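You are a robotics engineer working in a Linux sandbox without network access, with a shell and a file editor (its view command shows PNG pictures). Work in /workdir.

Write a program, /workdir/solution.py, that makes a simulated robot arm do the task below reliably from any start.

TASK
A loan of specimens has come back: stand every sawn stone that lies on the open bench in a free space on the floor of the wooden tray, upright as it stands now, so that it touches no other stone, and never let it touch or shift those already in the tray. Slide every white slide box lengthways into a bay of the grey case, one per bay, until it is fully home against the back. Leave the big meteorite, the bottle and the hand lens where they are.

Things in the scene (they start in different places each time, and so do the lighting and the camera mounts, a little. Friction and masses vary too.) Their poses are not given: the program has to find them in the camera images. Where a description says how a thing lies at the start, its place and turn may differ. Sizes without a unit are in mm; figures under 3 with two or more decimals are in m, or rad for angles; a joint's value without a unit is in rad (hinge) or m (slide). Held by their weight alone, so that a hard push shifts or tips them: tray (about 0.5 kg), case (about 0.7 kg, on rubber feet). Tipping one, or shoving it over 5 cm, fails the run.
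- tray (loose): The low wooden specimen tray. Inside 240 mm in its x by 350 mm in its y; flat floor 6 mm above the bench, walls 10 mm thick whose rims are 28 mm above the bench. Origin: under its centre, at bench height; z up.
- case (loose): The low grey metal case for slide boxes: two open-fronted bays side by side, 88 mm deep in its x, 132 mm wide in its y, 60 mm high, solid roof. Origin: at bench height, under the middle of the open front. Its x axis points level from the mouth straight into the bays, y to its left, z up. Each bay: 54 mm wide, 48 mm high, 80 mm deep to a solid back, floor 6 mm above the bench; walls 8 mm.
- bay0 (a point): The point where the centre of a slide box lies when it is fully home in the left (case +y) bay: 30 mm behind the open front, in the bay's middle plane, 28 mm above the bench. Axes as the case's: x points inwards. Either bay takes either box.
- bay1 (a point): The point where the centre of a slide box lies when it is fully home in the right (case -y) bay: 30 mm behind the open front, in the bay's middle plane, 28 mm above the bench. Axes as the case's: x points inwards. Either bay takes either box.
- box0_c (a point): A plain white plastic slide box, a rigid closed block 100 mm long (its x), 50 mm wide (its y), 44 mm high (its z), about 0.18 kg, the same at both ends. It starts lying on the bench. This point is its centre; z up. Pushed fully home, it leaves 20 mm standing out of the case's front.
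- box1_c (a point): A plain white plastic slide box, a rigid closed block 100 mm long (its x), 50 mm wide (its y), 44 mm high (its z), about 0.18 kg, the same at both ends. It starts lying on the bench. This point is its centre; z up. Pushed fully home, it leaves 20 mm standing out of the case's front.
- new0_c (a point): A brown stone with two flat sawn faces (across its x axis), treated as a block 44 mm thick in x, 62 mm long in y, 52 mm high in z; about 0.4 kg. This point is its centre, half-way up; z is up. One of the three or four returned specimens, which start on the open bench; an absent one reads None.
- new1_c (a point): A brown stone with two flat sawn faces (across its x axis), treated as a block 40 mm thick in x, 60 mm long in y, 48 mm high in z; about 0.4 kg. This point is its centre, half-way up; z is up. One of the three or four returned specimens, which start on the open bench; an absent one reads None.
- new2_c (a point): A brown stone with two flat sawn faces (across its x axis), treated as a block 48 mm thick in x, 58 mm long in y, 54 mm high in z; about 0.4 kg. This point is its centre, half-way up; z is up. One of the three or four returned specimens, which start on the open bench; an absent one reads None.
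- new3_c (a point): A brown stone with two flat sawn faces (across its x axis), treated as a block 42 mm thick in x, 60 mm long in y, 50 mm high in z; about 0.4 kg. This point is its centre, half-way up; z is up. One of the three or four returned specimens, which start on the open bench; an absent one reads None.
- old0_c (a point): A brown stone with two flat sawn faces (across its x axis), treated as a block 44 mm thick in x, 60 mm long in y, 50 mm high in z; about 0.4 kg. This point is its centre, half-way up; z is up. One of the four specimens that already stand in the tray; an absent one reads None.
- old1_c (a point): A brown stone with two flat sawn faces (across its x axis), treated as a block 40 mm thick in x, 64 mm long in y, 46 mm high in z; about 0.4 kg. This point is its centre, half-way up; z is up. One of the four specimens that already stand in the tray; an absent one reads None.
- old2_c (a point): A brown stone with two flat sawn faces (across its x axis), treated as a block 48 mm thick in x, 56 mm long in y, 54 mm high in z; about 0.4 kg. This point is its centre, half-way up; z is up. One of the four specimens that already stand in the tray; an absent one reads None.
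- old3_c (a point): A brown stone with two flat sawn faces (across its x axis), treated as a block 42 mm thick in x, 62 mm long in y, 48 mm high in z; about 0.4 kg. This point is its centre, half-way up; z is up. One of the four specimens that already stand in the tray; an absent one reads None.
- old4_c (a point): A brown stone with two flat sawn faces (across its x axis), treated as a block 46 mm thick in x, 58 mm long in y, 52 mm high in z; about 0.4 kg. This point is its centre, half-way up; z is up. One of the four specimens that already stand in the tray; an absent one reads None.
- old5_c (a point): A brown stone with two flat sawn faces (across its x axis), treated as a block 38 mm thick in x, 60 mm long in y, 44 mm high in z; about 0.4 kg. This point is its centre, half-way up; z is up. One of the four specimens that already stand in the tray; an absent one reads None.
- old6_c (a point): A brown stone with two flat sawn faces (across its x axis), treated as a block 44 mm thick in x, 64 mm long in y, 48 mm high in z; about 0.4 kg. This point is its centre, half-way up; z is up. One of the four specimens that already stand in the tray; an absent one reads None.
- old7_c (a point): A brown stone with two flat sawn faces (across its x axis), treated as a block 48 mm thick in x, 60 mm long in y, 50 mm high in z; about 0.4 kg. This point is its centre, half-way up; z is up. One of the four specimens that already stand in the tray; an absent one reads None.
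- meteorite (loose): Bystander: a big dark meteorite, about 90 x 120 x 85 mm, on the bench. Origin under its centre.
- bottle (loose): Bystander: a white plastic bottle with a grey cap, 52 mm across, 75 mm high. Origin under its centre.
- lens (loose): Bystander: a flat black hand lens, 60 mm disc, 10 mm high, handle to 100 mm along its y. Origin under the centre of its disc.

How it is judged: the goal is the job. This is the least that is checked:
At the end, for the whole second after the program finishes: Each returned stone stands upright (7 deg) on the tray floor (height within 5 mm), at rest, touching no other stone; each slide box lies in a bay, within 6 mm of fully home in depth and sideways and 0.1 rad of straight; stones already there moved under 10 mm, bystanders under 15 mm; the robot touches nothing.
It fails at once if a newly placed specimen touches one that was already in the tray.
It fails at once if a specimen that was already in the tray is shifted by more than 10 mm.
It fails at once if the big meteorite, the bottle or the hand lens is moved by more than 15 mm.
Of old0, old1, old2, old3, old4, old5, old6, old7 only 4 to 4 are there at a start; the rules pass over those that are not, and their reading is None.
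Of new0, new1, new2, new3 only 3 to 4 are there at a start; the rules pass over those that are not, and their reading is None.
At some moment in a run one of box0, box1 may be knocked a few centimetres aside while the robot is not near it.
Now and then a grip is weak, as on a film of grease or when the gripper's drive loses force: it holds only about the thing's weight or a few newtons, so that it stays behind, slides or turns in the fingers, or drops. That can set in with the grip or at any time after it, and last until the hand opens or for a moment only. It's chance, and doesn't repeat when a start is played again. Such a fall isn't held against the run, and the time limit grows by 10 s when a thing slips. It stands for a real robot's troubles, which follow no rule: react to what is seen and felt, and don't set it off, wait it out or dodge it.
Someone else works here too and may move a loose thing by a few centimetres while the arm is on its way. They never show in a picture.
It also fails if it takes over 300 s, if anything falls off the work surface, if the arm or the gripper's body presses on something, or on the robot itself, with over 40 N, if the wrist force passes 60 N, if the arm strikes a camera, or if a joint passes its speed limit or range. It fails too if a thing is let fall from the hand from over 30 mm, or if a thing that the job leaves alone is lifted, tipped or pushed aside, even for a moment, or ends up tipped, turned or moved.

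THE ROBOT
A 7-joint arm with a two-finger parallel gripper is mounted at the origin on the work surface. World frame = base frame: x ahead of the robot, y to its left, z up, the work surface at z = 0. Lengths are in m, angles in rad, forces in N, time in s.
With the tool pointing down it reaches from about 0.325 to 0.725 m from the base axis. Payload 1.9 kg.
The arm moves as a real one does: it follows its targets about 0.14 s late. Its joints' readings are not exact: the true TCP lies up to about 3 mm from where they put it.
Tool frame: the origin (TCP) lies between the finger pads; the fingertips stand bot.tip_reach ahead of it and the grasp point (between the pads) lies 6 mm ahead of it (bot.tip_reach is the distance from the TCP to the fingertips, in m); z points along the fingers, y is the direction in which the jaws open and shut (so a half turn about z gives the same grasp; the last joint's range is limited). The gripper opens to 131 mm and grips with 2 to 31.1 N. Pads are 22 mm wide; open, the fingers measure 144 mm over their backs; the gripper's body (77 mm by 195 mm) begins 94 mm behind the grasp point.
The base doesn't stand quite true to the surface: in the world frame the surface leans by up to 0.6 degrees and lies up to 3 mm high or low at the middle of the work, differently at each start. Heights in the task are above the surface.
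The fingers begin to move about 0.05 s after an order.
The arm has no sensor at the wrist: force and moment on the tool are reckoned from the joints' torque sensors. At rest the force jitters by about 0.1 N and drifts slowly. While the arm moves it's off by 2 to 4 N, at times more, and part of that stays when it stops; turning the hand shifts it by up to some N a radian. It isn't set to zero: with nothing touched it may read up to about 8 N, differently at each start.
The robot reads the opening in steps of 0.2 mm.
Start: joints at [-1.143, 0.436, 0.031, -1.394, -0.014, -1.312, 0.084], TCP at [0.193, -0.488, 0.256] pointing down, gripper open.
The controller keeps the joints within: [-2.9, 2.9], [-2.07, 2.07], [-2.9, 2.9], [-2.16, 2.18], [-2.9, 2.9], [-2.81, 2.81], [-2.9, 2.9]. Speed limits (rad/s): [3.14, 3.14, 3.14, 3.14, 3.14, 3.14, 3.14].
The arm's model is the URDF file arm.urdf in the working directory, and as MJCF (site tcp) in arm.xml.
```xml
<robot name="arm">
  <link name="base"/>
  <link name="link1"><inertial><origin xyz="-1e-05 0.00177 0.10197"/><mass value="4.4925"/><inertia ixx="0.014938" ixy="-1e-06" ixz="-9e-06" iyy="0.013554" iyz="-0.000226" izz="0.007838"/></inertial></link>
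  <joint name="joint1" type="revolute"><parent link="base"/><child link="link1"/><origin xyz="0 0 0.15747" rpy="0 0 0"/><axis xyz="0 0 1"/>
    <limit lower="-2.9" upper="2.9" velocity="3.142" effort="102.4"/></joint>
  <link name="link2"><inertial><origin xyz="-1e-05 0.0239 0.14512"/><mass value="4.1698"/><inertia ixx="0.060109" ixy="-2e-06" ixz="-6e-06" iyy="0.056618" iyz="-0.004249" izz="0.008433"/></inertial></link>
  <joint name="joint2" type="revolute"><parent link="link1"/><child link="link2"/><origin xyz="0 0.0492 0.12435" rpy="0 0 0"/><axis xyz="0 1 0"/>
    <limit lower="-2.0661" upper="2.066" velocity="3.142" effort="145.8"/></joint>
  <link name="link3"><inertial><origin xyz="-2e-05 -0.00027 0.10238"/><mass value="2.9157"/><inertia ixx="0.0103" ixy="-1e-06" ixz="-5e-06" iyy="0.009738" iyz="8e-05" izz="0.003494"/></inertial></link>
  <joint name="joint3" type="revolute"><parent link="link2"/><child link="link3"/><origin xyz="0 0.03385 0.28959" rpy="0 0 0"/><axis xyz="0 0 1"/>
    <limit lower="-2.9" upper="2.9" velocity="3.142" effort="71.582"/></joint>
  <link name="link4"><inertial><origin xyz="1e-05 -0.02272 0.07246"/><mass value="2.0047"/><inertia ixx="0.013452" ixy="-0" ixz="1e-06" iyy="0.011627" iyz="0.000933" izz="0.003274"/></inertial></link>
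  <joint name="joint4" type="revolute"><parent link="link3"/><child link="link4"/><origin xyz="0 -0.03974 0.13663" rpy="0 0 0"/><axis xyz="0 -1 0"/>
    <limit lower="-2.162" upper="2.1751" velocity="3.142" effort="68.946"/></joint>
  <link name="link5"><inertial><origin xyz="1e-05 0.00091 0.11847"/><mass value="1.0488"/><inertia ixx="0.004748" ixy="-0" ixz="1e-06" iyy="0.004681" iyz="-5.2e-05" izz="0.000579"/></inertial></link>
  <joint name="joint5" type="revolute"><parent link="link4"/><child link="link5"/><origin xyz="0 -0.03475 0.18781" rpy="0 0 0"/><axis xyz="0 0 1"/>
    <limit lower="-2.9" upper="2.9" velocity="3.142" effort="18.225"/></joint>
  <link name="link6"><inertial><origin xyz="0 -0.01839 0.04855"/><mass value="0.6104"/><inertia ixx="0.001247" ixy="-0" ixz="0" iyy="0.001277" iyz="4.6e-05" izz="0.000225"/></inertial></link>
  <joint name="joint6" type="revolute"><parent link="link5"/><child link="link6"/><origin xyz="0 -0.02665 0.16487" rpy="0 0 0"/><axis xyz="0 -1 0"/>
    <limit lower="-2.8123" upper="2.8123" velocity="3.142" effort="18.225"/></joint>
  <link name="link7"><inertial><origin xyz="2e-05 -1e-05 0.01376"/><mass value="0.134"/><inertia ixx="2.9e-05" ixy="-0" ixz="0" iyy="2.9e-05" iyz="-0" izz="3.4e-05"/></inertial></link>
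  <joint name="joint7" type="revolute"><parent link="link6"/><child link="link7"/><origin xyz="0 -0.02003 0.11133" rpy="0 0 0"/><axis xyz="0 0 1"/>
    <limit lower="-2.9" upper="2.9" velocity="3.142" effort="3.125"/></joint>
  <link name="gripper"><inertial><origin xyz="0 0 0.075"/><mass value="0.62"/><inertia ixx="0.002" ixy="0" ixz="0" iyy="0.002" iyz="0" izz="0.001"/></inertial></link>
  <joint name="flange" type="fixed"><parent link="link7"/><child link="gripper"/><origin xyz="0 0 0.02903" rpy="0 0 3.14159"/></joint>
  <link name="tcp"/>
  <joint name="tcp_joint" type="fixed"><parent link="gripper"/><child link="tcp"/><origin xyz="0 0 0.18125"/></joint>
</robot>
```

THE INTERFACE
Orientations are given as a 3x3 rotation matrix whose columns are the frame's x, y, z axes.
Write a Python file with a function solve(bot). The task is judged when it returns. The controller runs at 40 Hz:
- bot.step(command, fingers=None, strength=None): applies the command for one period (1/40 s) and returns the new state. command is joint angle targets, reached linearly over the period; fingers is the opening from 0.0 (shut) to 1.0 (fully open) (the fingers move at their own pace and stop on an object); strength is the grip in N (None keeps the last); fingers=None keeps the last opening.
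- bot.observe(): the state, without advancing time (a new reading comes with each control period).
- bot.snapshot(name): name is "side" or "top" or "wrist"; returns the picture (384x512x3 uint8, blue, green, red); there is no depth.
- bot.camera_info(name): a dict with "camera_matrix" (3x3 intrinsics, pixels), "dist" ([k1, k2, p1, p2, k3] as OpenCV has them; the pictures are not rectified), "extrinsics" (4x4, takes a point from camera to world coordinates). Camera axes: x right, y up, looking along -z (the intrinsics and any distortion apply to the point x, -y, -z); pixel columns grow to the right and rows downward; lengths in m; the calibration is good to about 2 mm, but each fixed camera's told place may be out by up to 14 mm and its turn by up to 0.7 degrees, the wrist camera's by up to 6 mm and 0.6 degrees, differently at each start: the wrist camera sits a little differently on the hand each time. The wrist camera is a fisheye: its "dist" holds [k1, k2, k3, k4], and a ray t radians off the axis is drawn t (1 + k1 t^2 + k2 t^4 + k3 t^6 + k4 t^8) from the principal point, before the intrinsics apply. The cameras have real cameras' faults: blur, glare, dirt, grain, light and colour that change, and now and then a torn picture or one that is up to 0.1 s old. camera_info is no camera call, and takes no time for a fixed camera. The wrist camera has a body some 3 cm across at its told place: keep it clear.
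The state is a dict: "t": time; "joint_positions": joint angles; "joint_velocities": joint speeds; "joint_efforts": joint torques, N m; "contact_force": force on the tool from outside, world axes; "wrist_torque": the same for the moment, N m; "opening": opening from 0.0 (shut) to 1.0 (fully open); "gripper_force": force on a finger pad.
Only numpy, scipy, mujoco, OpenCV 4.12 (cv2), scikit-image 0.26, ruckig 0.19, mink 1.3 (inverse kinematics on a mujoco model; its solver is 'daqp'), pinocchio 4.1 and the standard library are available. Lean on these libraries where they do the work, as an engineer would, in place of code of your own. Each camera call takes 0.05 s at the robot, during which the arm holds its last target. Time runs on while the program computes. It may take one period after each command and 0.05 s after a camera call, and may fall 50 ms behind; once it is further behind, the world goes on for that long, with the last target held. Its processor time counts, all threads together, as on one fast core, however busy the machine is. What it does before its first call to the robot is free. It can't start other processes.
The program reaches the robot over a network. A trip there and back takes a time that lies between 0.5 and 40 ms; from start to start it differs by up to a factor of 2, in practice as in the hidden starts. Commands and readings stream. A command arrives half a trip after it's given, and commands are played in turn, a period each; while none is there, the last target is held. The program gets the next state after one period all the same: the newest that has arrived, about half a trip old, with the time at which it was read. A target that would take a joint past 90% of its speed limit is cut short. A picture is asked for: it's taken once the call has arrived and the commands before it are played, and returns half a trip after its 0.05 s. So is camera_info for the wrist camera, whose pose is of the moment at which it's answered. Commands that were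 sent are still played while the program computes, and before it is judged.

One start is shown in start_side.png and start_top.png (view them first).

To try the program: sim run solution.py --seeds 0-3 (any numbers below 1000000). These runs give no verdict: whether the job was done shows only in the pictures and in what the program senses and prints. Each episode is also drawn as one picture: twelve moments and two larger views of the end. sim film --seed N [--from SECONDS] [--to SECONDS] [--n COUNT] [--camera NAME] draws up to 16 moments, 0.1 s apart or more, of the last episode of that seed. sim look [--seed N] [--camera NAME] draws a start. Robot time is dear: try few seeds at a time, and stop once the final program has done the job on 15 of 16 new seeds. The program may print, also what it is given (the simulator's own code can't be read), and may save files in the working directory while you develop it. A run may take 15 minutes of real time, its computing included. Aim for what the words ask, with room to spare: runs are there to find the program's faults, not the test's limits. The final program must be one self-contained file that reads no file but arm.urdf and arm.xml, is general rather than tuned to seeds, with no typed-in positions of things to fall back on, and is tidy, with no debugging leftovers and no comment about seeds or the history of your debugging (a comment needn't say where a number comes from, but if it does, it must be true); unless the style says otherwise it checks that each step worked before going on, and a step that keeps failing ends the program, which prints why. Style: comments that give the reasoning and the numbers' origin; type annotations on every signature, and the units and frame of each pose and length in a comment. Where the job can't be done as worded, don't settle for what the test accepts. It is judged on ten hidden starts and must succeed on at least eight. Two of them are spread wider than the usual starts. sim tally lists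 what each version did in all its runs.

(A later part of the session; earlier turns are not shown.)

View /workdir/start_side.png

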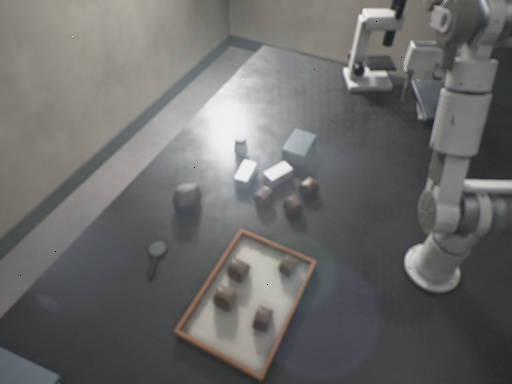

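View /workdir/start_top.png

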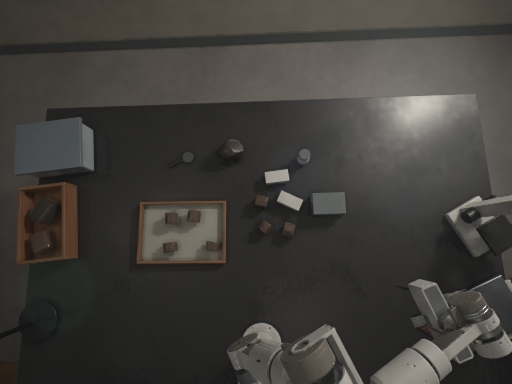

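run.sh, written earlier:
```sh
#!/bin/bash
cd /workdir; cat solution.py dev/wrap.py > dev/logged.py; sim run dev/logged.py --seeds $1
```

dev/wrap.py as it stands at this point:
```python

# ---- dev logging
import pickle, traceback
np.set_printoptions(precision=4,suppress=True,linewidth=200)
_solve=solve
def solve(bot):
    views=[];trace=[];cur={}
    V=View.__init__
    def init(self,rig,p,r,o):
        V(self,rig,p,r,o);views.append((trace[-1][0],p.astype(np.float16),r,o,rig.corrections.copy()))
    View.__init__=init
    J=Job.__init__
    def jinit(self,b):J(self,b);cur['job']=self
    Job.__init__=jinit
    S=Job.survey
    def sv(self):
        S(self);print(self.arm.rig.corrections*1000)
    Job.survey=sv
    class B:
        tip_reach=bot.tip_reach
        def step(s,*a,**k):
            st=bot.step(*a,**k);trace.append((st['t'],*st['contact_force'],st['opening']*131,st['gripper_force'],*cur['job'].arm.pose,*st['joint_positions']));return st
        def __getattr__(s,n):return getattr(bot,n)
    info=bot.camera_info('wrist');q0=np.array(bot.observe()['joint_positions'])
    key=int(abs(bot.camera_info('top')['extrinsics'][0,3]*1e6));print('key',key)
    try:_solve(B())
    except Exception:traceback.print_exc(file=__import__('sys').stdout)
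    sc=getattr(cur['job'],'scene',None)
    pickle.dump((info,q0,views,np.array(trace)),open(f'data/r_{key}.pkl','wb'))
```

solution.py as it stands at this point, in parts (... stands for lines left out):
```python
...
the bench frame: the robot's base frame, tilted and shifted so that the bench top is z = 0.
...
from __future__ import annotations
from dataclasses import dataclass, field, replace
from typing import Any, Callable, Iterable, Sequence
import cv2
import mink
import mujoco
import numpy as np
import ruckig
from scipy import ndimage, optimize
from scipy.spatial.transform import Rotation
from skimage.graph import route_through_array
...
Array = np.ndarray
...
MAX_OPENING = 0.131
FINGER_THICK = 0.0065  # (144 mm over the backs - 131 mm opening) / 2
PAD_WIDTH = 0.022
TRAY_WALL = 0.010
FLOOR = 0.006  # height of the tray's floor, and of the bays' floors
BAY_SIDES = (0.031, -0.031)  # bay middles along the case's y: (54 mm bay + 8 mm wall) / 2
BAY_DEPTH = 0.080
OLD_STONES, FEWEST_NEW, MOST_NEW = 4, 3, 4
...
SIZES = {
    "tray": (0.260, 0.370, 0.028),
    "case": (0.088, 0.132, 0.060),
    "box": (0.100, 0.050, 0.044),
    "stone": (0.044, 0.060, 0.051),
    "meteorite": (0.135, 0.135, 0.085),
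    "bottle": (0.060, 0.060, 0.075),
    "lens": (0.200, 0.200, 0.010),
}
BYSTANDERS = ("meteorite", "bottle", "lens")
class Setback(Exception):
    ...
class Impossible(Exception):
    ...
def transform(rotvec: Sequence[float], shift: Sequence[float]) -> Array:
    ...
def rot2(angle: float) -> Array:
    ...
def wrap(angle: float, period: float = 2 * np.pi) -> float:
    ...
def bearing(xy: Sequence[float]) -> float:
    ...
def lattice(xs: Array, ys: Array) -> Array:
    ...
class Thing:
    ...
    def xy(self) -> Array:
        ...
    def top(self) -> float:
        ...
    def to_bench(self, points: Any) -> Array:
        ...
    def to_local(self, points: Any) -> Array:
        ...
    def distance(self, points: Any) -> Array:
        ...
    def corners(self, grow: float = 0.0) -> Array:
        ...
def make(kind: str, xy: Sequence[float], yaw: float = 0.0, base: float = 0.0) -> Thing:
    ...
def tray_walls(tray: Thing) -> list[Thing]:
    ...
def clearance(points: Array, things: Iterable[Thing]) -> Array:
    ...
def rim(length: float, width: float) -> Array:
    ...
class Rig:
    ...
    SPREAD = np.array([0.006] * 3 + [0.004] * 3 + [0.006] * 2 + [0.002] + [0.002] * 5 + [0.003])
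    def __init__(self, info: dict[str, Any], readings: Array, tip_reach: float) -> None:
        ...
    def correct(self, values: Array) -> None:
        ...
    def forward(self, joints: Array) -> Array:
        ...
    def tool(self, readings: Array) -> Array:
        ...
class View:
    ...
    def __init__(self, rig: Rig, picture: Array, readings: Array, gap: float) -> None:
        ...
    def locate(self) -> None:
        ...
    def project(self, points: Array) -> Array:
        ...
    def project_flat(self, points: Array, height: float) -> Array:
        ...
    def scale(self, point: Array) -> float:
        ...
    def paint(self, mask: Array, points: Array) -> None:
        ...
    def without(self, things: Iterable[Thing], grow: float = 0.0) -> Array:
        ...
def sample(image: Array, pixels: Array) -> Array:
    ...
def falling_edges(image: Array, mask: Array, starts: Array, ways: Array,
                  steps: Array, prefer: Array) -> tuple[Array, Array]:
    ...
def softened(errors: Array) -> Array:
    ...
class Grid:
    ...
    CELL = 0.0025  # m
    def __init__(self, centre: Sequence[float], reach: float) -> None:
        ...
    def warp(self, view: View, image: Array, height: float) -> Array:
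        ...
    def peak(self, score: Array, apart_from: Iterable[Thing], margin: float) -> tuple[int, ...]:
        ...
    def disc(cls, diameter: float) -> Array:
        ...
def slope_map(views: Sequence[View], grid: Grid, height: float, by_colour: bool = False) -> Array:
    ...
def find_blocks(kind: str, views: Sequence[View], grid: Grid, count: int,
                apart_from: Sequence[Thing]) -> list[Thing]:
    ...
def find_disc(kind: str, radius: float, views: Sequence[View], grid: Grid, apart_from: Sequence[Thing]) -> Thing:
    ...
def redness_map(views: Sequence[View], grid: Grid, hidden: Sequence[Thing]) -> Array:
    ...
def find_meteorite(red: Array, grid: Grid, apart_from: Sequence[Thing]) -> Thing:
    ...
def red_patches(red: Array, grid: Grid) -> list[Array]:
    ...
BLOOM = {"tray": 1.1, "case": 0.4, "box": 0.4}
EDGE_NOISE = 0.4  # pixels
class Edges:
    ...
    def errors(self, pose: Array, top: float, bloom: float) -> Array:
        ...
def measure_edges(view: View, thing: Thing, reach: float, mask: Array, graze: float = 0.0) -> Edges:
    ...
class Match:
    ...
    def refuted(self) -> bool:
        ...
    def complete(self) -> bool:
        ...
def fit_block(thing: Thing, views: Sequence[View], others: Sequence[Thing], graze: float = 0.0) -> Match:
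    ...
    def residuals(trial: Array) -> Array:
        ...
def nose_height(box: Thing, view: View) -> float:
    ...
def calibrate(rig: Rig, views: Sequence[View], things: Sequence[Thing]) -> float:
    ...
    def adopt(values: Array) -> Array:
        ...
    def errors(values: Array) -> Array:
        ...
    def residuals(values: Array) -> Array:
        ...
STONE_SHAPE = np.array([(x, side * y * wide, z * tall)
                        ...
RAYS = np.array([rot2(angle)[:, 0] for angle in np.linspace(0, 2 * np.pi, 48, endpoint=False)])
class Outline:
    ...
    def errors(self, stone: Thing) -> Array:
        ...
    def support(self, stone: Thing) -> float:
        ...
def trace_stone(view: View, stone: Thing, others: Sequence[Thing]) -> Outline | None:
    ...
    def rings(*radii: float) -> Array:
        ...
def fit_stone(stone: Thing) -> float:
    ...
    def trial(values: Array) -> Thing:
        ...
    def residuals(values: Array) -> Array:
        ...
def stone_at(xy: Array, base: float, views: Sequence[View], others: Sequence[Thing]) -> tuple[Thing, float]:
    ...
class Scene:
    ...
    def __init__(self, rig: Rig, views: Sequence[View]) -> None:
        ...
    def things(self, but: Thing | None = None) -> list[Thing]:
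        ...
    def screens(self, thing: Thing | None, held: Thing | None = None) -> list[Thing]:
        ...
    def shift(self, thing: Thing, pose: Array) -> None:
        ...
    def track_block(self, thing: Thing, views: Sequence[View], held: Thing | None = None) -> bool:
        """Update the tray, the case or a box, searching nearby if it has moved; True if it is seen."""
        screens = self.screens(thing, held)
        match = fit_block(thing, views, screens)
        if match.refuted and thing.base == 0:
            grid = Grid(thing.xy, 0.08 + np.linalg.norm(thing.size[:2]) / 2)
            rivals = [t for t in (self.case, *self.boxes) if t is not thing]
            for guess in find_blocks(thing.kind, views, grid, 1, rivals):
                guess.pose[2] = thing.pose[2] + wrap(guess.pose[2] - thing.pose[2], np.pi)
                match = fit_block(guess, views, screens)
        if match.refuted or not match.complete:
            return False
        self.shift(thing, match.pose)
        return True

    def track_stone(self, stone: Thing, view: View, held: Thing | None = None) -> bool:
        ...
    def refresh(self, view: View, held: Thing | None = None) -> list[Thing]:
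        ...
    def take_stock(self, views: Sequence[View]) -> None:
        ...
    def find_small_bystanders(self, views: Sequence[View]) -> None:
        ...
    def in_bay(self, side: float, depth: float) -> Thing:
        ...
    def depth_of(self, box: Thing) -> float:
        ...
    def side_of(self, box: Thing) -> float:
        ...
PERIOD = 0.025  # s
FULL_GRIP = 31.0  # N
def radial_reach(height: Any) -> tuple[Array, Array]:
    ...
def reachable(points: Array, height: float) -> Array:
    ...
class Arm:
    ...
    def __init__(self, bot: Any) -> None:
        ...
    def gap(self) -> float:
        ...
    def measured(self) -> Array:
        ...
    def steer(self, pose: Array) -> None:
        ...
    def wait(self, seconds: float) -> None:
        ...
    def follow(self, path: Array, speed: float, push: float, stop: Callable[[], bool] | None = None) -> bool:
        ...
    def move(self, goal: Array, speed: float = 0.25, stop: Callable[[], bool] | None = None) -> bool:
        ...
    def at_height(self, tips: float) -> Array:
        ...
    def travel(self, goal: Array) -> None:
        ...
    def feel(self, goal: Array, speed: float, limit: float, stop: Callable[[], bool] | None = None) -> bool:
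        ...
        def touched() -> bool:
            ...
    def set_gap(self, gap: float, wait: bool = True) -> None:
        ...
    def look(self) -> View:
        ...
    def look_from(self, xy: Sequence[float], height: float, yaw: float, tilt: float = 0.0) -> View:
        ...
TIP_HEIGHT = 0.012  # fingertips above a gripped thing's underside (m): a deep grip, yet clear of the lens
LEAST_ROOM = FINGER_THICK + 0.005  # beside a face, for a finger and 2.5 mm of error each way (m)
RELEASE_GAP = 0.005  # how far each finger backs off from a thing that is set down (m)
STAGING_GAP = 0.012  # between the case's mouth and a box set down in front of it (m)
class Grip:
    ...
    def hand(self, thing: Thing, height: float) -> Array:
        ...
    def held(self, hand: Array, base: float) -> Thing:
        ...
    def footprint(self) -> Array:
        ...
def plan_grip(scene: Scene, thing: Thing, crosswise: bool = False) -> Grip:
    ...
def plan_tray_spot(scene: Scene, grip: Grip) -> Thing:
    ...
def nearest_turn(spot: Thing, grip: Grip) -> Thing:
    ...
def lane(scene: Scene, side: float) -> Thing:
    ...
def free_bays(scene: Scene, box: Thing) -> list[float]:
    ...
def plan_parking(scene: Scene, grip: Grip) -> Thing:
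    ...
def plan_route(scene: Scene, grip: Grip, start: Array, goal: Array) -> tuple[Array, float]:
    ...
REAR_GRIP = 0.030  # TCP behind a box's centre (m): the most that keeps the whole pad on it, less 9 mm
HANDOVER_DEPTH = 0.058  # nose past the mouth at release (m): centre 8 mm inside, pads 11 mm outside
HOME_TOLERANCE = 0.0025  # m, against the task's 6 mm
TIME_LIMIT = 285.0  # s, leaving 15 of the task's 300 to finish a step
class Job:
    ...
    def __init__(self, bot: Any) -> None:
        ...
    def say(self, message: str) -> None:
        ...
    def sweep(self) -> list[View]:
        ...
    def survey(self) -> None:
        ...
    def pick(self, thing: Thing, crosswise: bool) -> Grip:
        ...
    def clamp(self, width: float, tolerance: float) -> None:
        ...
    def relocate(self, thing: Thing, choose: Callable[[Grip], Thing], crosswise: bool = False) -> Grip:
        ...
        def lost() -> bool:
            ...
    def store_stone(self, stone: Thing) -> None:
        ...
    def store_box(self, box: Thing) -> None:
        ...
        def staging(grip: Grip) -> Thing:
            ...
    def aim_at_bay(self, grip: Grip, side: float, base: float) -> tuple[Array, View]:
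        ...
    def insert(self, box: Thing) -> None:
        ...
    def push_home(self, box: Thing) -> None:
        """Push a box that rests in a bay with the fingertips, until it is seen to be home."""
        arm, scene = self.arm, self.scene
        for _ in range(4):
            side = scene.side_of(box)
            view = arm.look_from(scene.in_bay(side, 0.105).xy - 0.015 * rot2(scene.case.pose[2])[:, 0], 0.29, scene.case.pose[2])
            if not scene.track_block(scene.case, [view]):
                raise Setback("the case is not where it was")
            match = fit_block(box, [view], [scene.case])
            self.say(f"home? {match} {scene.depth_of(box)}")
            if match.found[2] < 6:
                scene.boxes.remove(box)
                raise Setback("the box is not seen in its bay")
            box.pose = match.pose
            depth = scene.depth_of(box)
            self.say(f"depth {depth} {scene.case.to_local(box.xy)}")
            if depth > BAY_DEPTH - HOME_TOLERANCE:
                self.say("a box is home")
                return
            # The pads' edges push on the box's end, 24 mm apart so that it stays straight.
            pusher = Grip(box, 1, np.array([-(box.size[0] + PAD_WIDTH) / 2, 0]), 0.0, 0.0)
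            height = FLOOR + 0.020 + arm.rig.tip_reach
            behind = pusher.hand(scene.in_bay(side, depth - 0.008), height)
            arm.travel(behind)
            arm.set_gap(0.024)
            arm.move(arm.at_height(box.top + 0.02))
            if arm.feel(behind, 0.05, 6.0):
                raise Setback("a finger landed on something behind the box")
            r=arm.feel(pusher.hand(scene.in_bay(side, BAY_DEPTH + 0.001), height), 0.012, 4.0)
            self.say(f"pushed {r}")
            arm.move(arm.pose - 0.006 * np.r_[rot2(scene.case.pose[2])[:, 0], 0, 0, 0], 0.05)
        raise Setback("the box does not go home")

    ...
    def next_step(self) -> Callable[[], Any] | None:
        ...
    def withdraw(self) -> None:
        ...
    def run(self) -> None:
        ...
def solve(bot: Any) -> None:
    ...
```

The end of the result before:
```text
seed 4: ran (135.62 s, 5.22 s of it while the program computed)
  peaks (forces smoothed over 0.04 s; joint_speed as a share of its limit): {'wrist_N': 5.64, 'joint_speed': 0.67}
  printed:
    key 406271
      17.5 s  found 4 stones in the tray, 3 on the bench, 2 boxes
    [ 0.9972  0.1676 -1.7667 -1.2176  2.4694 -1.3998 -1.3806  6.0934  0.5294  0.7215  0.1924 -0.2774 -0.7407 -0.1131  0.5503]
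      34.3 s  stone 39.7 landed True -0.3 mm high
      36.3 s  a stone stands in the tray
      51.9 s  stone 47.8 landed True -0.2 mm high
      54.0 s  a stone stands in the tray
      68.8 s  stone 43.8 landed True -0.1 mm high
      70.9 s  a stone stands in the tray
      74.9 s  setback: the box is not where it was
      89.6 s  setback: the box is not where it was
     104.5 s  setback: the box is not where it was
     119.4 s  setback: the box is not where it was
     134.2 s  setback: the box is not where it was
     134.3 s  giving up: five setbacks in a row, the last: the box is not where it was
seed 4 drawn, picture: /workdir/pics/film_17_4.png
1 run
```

```bash
cd /workdir; python - <<'E'
s=open('solution.py').read()
s=s.replace('''        if match.refuted or not match.complete:
            return False
''','''        # Both flanks of a box will do: its ends may be hidden by a neighbour that touches them.
        if match.refuted or not (match.complete or match.found[1::2].min() >= 12):
            return False
''')
open('solution.py','w').write(s)
E
./run.sh 4
```

```text
seed 4: stopped at 163.52 s: the program stopped with an error, or used up its computing time (163.52 s, 5.49 s of it while the program computed)
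  peaks (forces smoothed over 0.04 s; joint_speed as a share of its limit): {'wrist_N': 9.17, 'joint_speed': 0.67}
  printed:
    Traceback (most recent call last):
      File "/workdir/dev/logged.py", line 1454, in solve
        pickle.dump((info,q0,views,np.array(trace)),open(f'data/r_{key}.pkl','wb'))
        ~~~~~~~~~~~^^^^^^^^^^^^^^^^^^^^^^^^^^^^^^^^^^^^^^^^^^^^^^^^^^^^^^^^^^^^^^^^
    OSError: [Errno 27] File too large
    key 406271
      17.7 s  found 4 stones in the tray, 3 on the bench, 2 boxes
    [ 1.0775  0.2008 -1.6699 -1.2154  2.5206 -1.4889 -1.2152  5.8819  0.5202  0.6667  0.154  -0.2148 -0.7969 -0.1214  0.6116]
      34.7 s  stone 39.7 landed True -0.4 mm high
      36.8 s  a stone stands in the tray
      52.4 s  stone 47.8 landed True -0.3 mm high
      54.4 s  a stone stands in the tray
      69.3 s  stone 43.8 landed True -0.2 mm high
      71.4 s  a stone stands in the tray
      85.1 s  box 49.9 landed True 0.3 mm high
      88.0 s  aim [ 6.68 -0.86  0.21  0.13  0.  ] sag 0.16 off [-0.029   0.0001] -0.004321113062930648
      90.5 s  entry False Match(pose=array([ 0.5511, -0.3453, -0.0996]), sought=array([ 0, 12, 37,  0]), found=array([ 0, 12, 33,  0])) [ 0.5381 -0.3087]
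      92.5 s  slide False
      94.7 s  home? Match(pose=array([ 0.5173, -0.3115, -0.0878]), sought=array([ 0, 12, 13, 12]), found=array([ 0, 12, 13, 12])) 0.05841980121488277
      94.7 s  depth 0.05776705432203323 [-0.0362  0.0304]
     100.5 s  pushed False
     102.5 s  home? Match(pose=array([ 0.5173, -0.3115, -0.0884]), sought=array([ 0, 12, 13, 12]), found=array([0, 6, 0, 6])) 0.0577670543220332
     102.5 s  setback: the box is not seen in its bay
     122.3 s  box 49.9 landed True 49.0 mm high
     124.3 s  setback: the box and the case's mouth cannot be made out together Match(pose=array([ 0.455 , -0.3031, -0.1336]), sought=array([13, 18, 10, 17]), found=array([ 8, 17,  0,  0])) Match(pose=array([ 0.5505, -0.3451, -0.0927]), sought=array([ 0,  5, 33,  0]), found=array([ 0,  5, 33,  0]))
     138.0 s  setback: the box is not where it was
     150.8 s  setback: the box is not where it was
     163.5 s  setback: the box is not where it was
     163.5 s  giving up: five setbacks in a row, the last: the box is not where it was
seed 4 drawn, picture: /workdir/pics/film_18_4.png
1 run
```

```bash
cd /workdir; python - <<'E'
s=open('solution.py').read()
s=s.replace('''            match = fit_block(box, [view], [scene.case])
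''','''            # Each fit searches 7 mm either way, so together they cover any depth that it can rest at.
            match = max((fit_block(replace(scene.in_bay(side, depth), base=FLOOR), [view], [scene.case])
                         for depth in np.arange(0.040, 0.081, 0.008)), key=lambda fit: fit.found.sum())
''')
open('solution.py','w').write(s)
s=open('dev/wrap.py').read()
s=s.replace("p.astype(np.float16)","np.clip(p+.5,0,255).astype(np.uint8)").replace("    pickle.dump(","    views=[(v[0],cv2.imencode('.png',v[1])[1],*v[2:]) for v in views]\n    pickle.dump(")
open('dev/wrap.py','w').write(s)
E
cat > dev/show.py <<'E'
import pickle,cv2,numpy as np,sys
info,q0,views,tr=pickle.load(open(f'data/r_{sys.argv[1]}.pkl','rb'))
a,b=float(sys.argv[2]),float(sys.argv[3]);ims=[]
for v in views:
    if a<=v[0]<=b:
        im=cv2.imdecode(v[1],1).astype(np.float32);im=np.clip(im*min(70/np.median(im),255/np.percentile(im,99)),0,255).astype(np.uint8) if np.percentile(im,99)<200 else im.astype(np.uint8)
        cv2.putText(im,'%.1f'%v[0],(5,20),0,.6,(0,255,0));ims.append(im)
while len(ims)%3:ims.append(ims[0]*0)
cv2.imwrite('m.png',np.vstack([np.hstack(ims[i:i+3]) for i in range(0,len(ims),3)]))
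E
./run.sh 4; python dev/show.py 406271 80 140
```

View /workdir/m.png

```text
seed 4: ran (174.42 s, 4.56 s of it while the program computed)
  peaks (forces smoothed over 0.04 s; joint_speed as a share of its limit): {'wrist_N': 5.64, 'joint_speed': 0.67}
  printed:
    key 406271
      17.5 s  found 4 stones in the tray, 3 on the bench, 2 boxes
    [ 0.9641  0.3983 -1.641  -1.3581  2.3794 -1.4276 -1.4041  6.2743  0.5288  0.7015  0.1532 -0.2508 -0.7947 -0.135   0.4829]
      34.0 s  stone 39.7 landed True 4.3 mm high
      36.1 s  a stone stands in the tray
      51.6 s  stone 47.8 landed True -0.2 mm high
      53.7 s  a stone stands in the tray
      70.1 s  stone 43.8 landed True -0.1 mm high
      72.2 s  a stone stands in the tray
      87.3 s  box 49.9 landed True 0.2 mm high
      90.2 s  aim [ 5.36 -0.55  0.23 -5.69  0.  ] sag 0.11 off [-0.0306  0.0001] -0.00836284253524798
      92.7 s  entry False Match(pose=array([ 0.551 , -0.3452, -0.0964]), sought=array([ 0, 12, 36,  0]), found=array([ 0, 12, 32,  0])) [ 0.3929 -0.1397]
      94.6 s  slide False
      96.8 s  home? Match(pose=array([ 0.5174, -0.3114, -0.0935]), sought=array([ 0, 12, 14, 12]), found=array([ 0, 12, 14, 12])) 0.05840166214461464
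      96.8 s  depth 0.05787440521728511 [-0.0361  0.0303]
     102.7 s  pushed False
     104.7 s  home? Match(pose=array([ 0.5394, -0.3129, -0.0867]), sought=array([ 0,  5, 14,  5]), found=array([ 0,  5, 14,  5])) 0.05787440521728512
     104.7 s  depth 0.07989495988769071 [-0.0141  0.0309]
     104.7 s  a box is home
     118.3 s  box 49.9 landed True 0.2 mm high
     121.2 s  aim [ 6.9  -0.77  0.18 -2.42  0.  ] sag 0.08 off [-0.0296 -0.0001] -0.0033081795814250553
     123.8 s  entry False Match(pose=array([ 0.5516, -0.345 , -0.0911]), sought=array([ 0, 12, 41, 12]), found=array([ 0, 12, 25, 12])) [ 0.9127 -0.0155]
     125.7 s  slide False
     127.9 s  setback: the case is not where it was
     139.1 s  setback: the case is not where it was
     150.4 s  setback: the case is not where it was
     161.6 s  setback: the case is not where it was
     172.7 s  setback: the case is not where it was
     172.8 s  giving up: five setbacks in a row, the last: the case is not where it was
seed 4 drawn, picture: /workdir/pics/film_19_4.png
1 run
```

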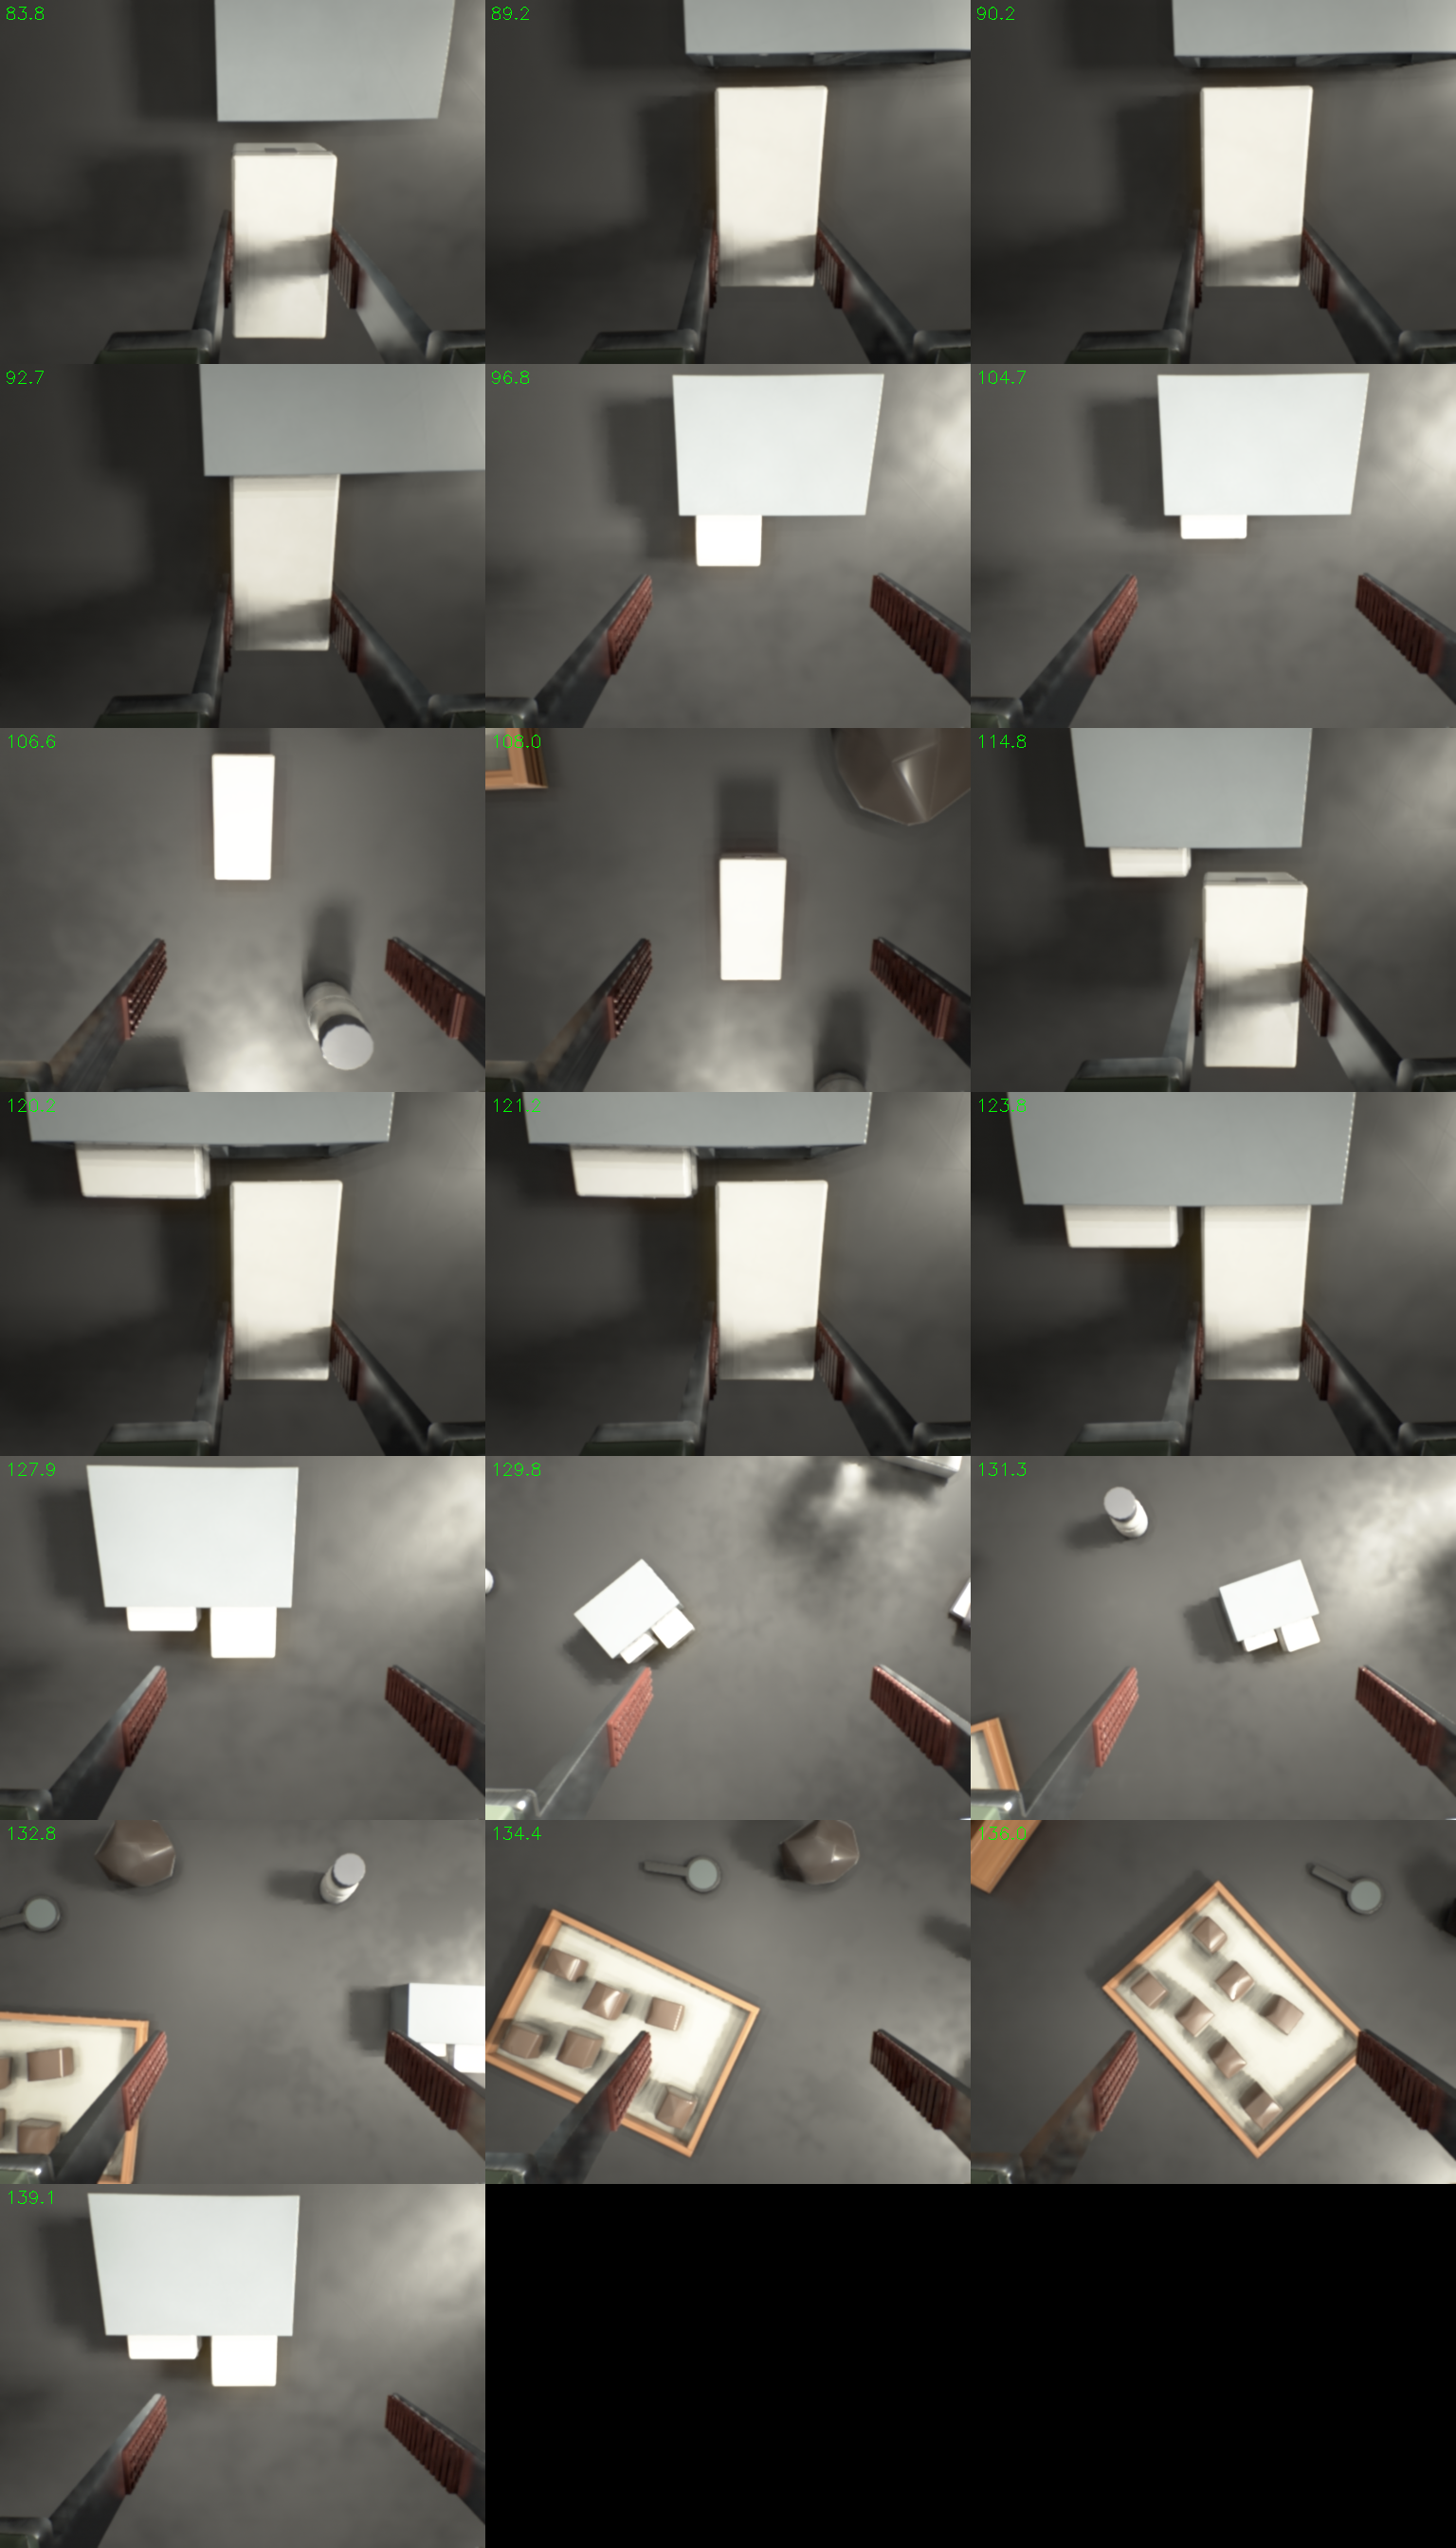

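```bash
cd /workdir; cat > dev/plot.py <<'E'
import pickle,cv2,numpy as np,sys
info,q0,views,tr=pickle.load(open(f'data/r_{sys.argv[1]}.pkl','rb'))
rows=[]
for a,b in zip(map(float,sys.argv[2::2]),map(float,sys.argv[3::2])):
    t=tr[(tr[:,0]>=a)&(tr[:,0]<=b)];im=np.full((330,1600,3),255,np.uint8)
    X=(t[:,0]-a)/(b-a)*1600
    for k in range(-10,11,2):cv2.line(im,(0,165-15*k),(1600,165-15*k),(225,)*3)
    for s in range(int(a)+1,int(b)+1):cv2.putText(im,str(s),(int((s-a)/(b-a)*1600),325),0,.45,(0,0,0))
    for y,c in ((t[:,1]*15,(0,0,255)),(t[:,2]*15,(0,160,0)),(t[:,3]*15,(255,0,0)),(t[:,8]*2000-160,(0,0,0)),(t[:,4]*2-160,(200,0,200)),(t[:,5]*3-160,(0,180,200)),((t[:,6]-t[0,6])*2000,(128,128,128))):
        cv2.polylines(im,[np.c_[X,165-y].astype(np.int32)],False,c)
    rows.append(im)
cv2.imwrite('m.png',np.vstack(rows))
E
python dev/plot.py 406271 20 36 38 54 82 104 114 128
cat > dev/t5.py <<'E'
import sys,pickle;sys.path.insert(0,'.')
from solution import *
np.set_printoptions(precision=2,suppress=True,linewidth=200)
info,q0,views,tr=pickle.load(open('data/r_406271.pkl','rb'));rig=Rig(info,q0,.017)
for t,p,r,o,c in views:
    if 83<t<105 or 114<t<122:
        rig.correct(c);v=View(rig,cv2.imdecode(p,1).astype(np.float32),r,o);k=make('case',(0.551,-0.345),-0.095)
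        m=fit_block(k,[v],[],.15);k.pose=m.pose;e=measure_edges(v,k,.002,v.valid,.15);er=e.errors(k.pose,k.top,.4)
        print(round(t,1),m.pose*1000,[er[e.sides==s][::3] for s in range(4)])
E
python dev/t5.py
```

View /workdir/m.png

```text
83.8 [ 550.46 -344.98  -90.04] [array([], dtype=float64), array([-0.29, -0.2 , -0.07,  0.06,  0.16,  0.21,  0.24]), array([-0.12, -0.02,  0.04,  0.11,  0.11,  0.12,  0.06,  0.08,  0.05,  0.03, -0.05, -0.07, -0.12, -0.27]), array([-0.16, -0.07, -0.11, -0.01,  0.15,  0.06,  0.19])]
89.2 [ 550.61 -345.03  -93.41] [array([], dtype=float64), array([-0.06,  0.03]), array([-0.  ,  0.37, -0.  , -0.05,  0.06, -0.52, -0.34,  0.08,  0.42,  0.48, -0.3 ]), array([], dtype=float64)]
90.2 [ 550.65 -345.01  -91.7 ] [array([], dtype=float64), array([-0.04,  0.02]), array([-0.4 ,  0.61,  0.25, -0.2 ,  0.4 , -0.24, -0.28, -0.16,  0.08,  0.36, -0.03,  0.08]), array([], dtype=float64)]
92.7 [ 551.05 -345.15  -96.39] [array([], dtype=float64), array([0.05, 0.01, 0.03, 0.05]), array([ 2.03,  0.34, -0.01, -0.29, -0.37, -1.09,  1.06,  0.9 ,  0.64,  0.32, -0.03, -0.27]), array([], dtype=float64)]
96.8 [ 550.54 -344.99  -94.51] [array([-0.14, -0.04,  0.01,  0.11,  0.03,  0.03,  0.06,  0.11,  0.11,  0.1 ,  0.06,  0.07, -0.  , -0.07]), array([-0.1 ,  0.36,  0.39,  0.35,  0.36,  0.39,  0.45,  0.42,  0.42]), array([ 0.82,  0.14,  0.27,  0.18,  0.13,  0.06,  0.02, -0.04, -0.09]), array([0.46, 0.46, 0.38, 0.37, 0.29, 0.33, 0.31, 0.15, 0.12])]
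104.7 [ 550.56 -344.99  -94.37] [array([-0.1 , -0.02,  0.1 ,  0.02,  0.01,  0.16,  0.02,  0.02,  0.07,  0.1 ,  0.13,  0.05,  0.  , -0.06]), array([-0.07,  0.37,  0.42,  0.38,  0.36,  0.42,  0.47,  0.45,  0.44]), array([ 0.71,  0.24,  0.22,  0.09,  0.13,  0.04,  0.01, -0.01, -0.03]), array([0.41, 0.42, 0.34, 0.38, 0.32, 0.24, 0.31, 0.21, 0.07])]
114.8 [ 551.26 -345.02 -105.32] [array([], dtype=float64), array([ 0.64,  0.54,  0.36,  0.14,  0.02, -0.12]), array([ 2.69, -0.23, -0.22, -0.22, -0.39, -0.33,  1.25,  1.07,  0.81,  0.48,  0.17,  0.  , -0.33]), array([ 0.9 ,  0.72,  0.53,  0.39,  0.14, -0.17, -0.39])]
120.2 [ 550.56 -344.85  -92.12] [array([], dtype=float64), array([0.46, 0.64]), array([ 0.08, -0.42, -1.19,  0.55,  0.52,  0.52,  0.43, -0.56,  1.68, -0.17,  0.02,  1.9 , -0.39, -0.25]), array([0.64, 0.56])]
121.2 [ 550.65 -344.98  -93.46] [array([], dtype=float64), array([0.5 , 0.59]), array([ 0.16, -0.04,  0.54, -0.66, -0.93, -1.02,  0.03, -0.24,  0.52,  1.31,  0.45,  0.36, -0.59, -0.25]), array([0.53, 0.59])]
```

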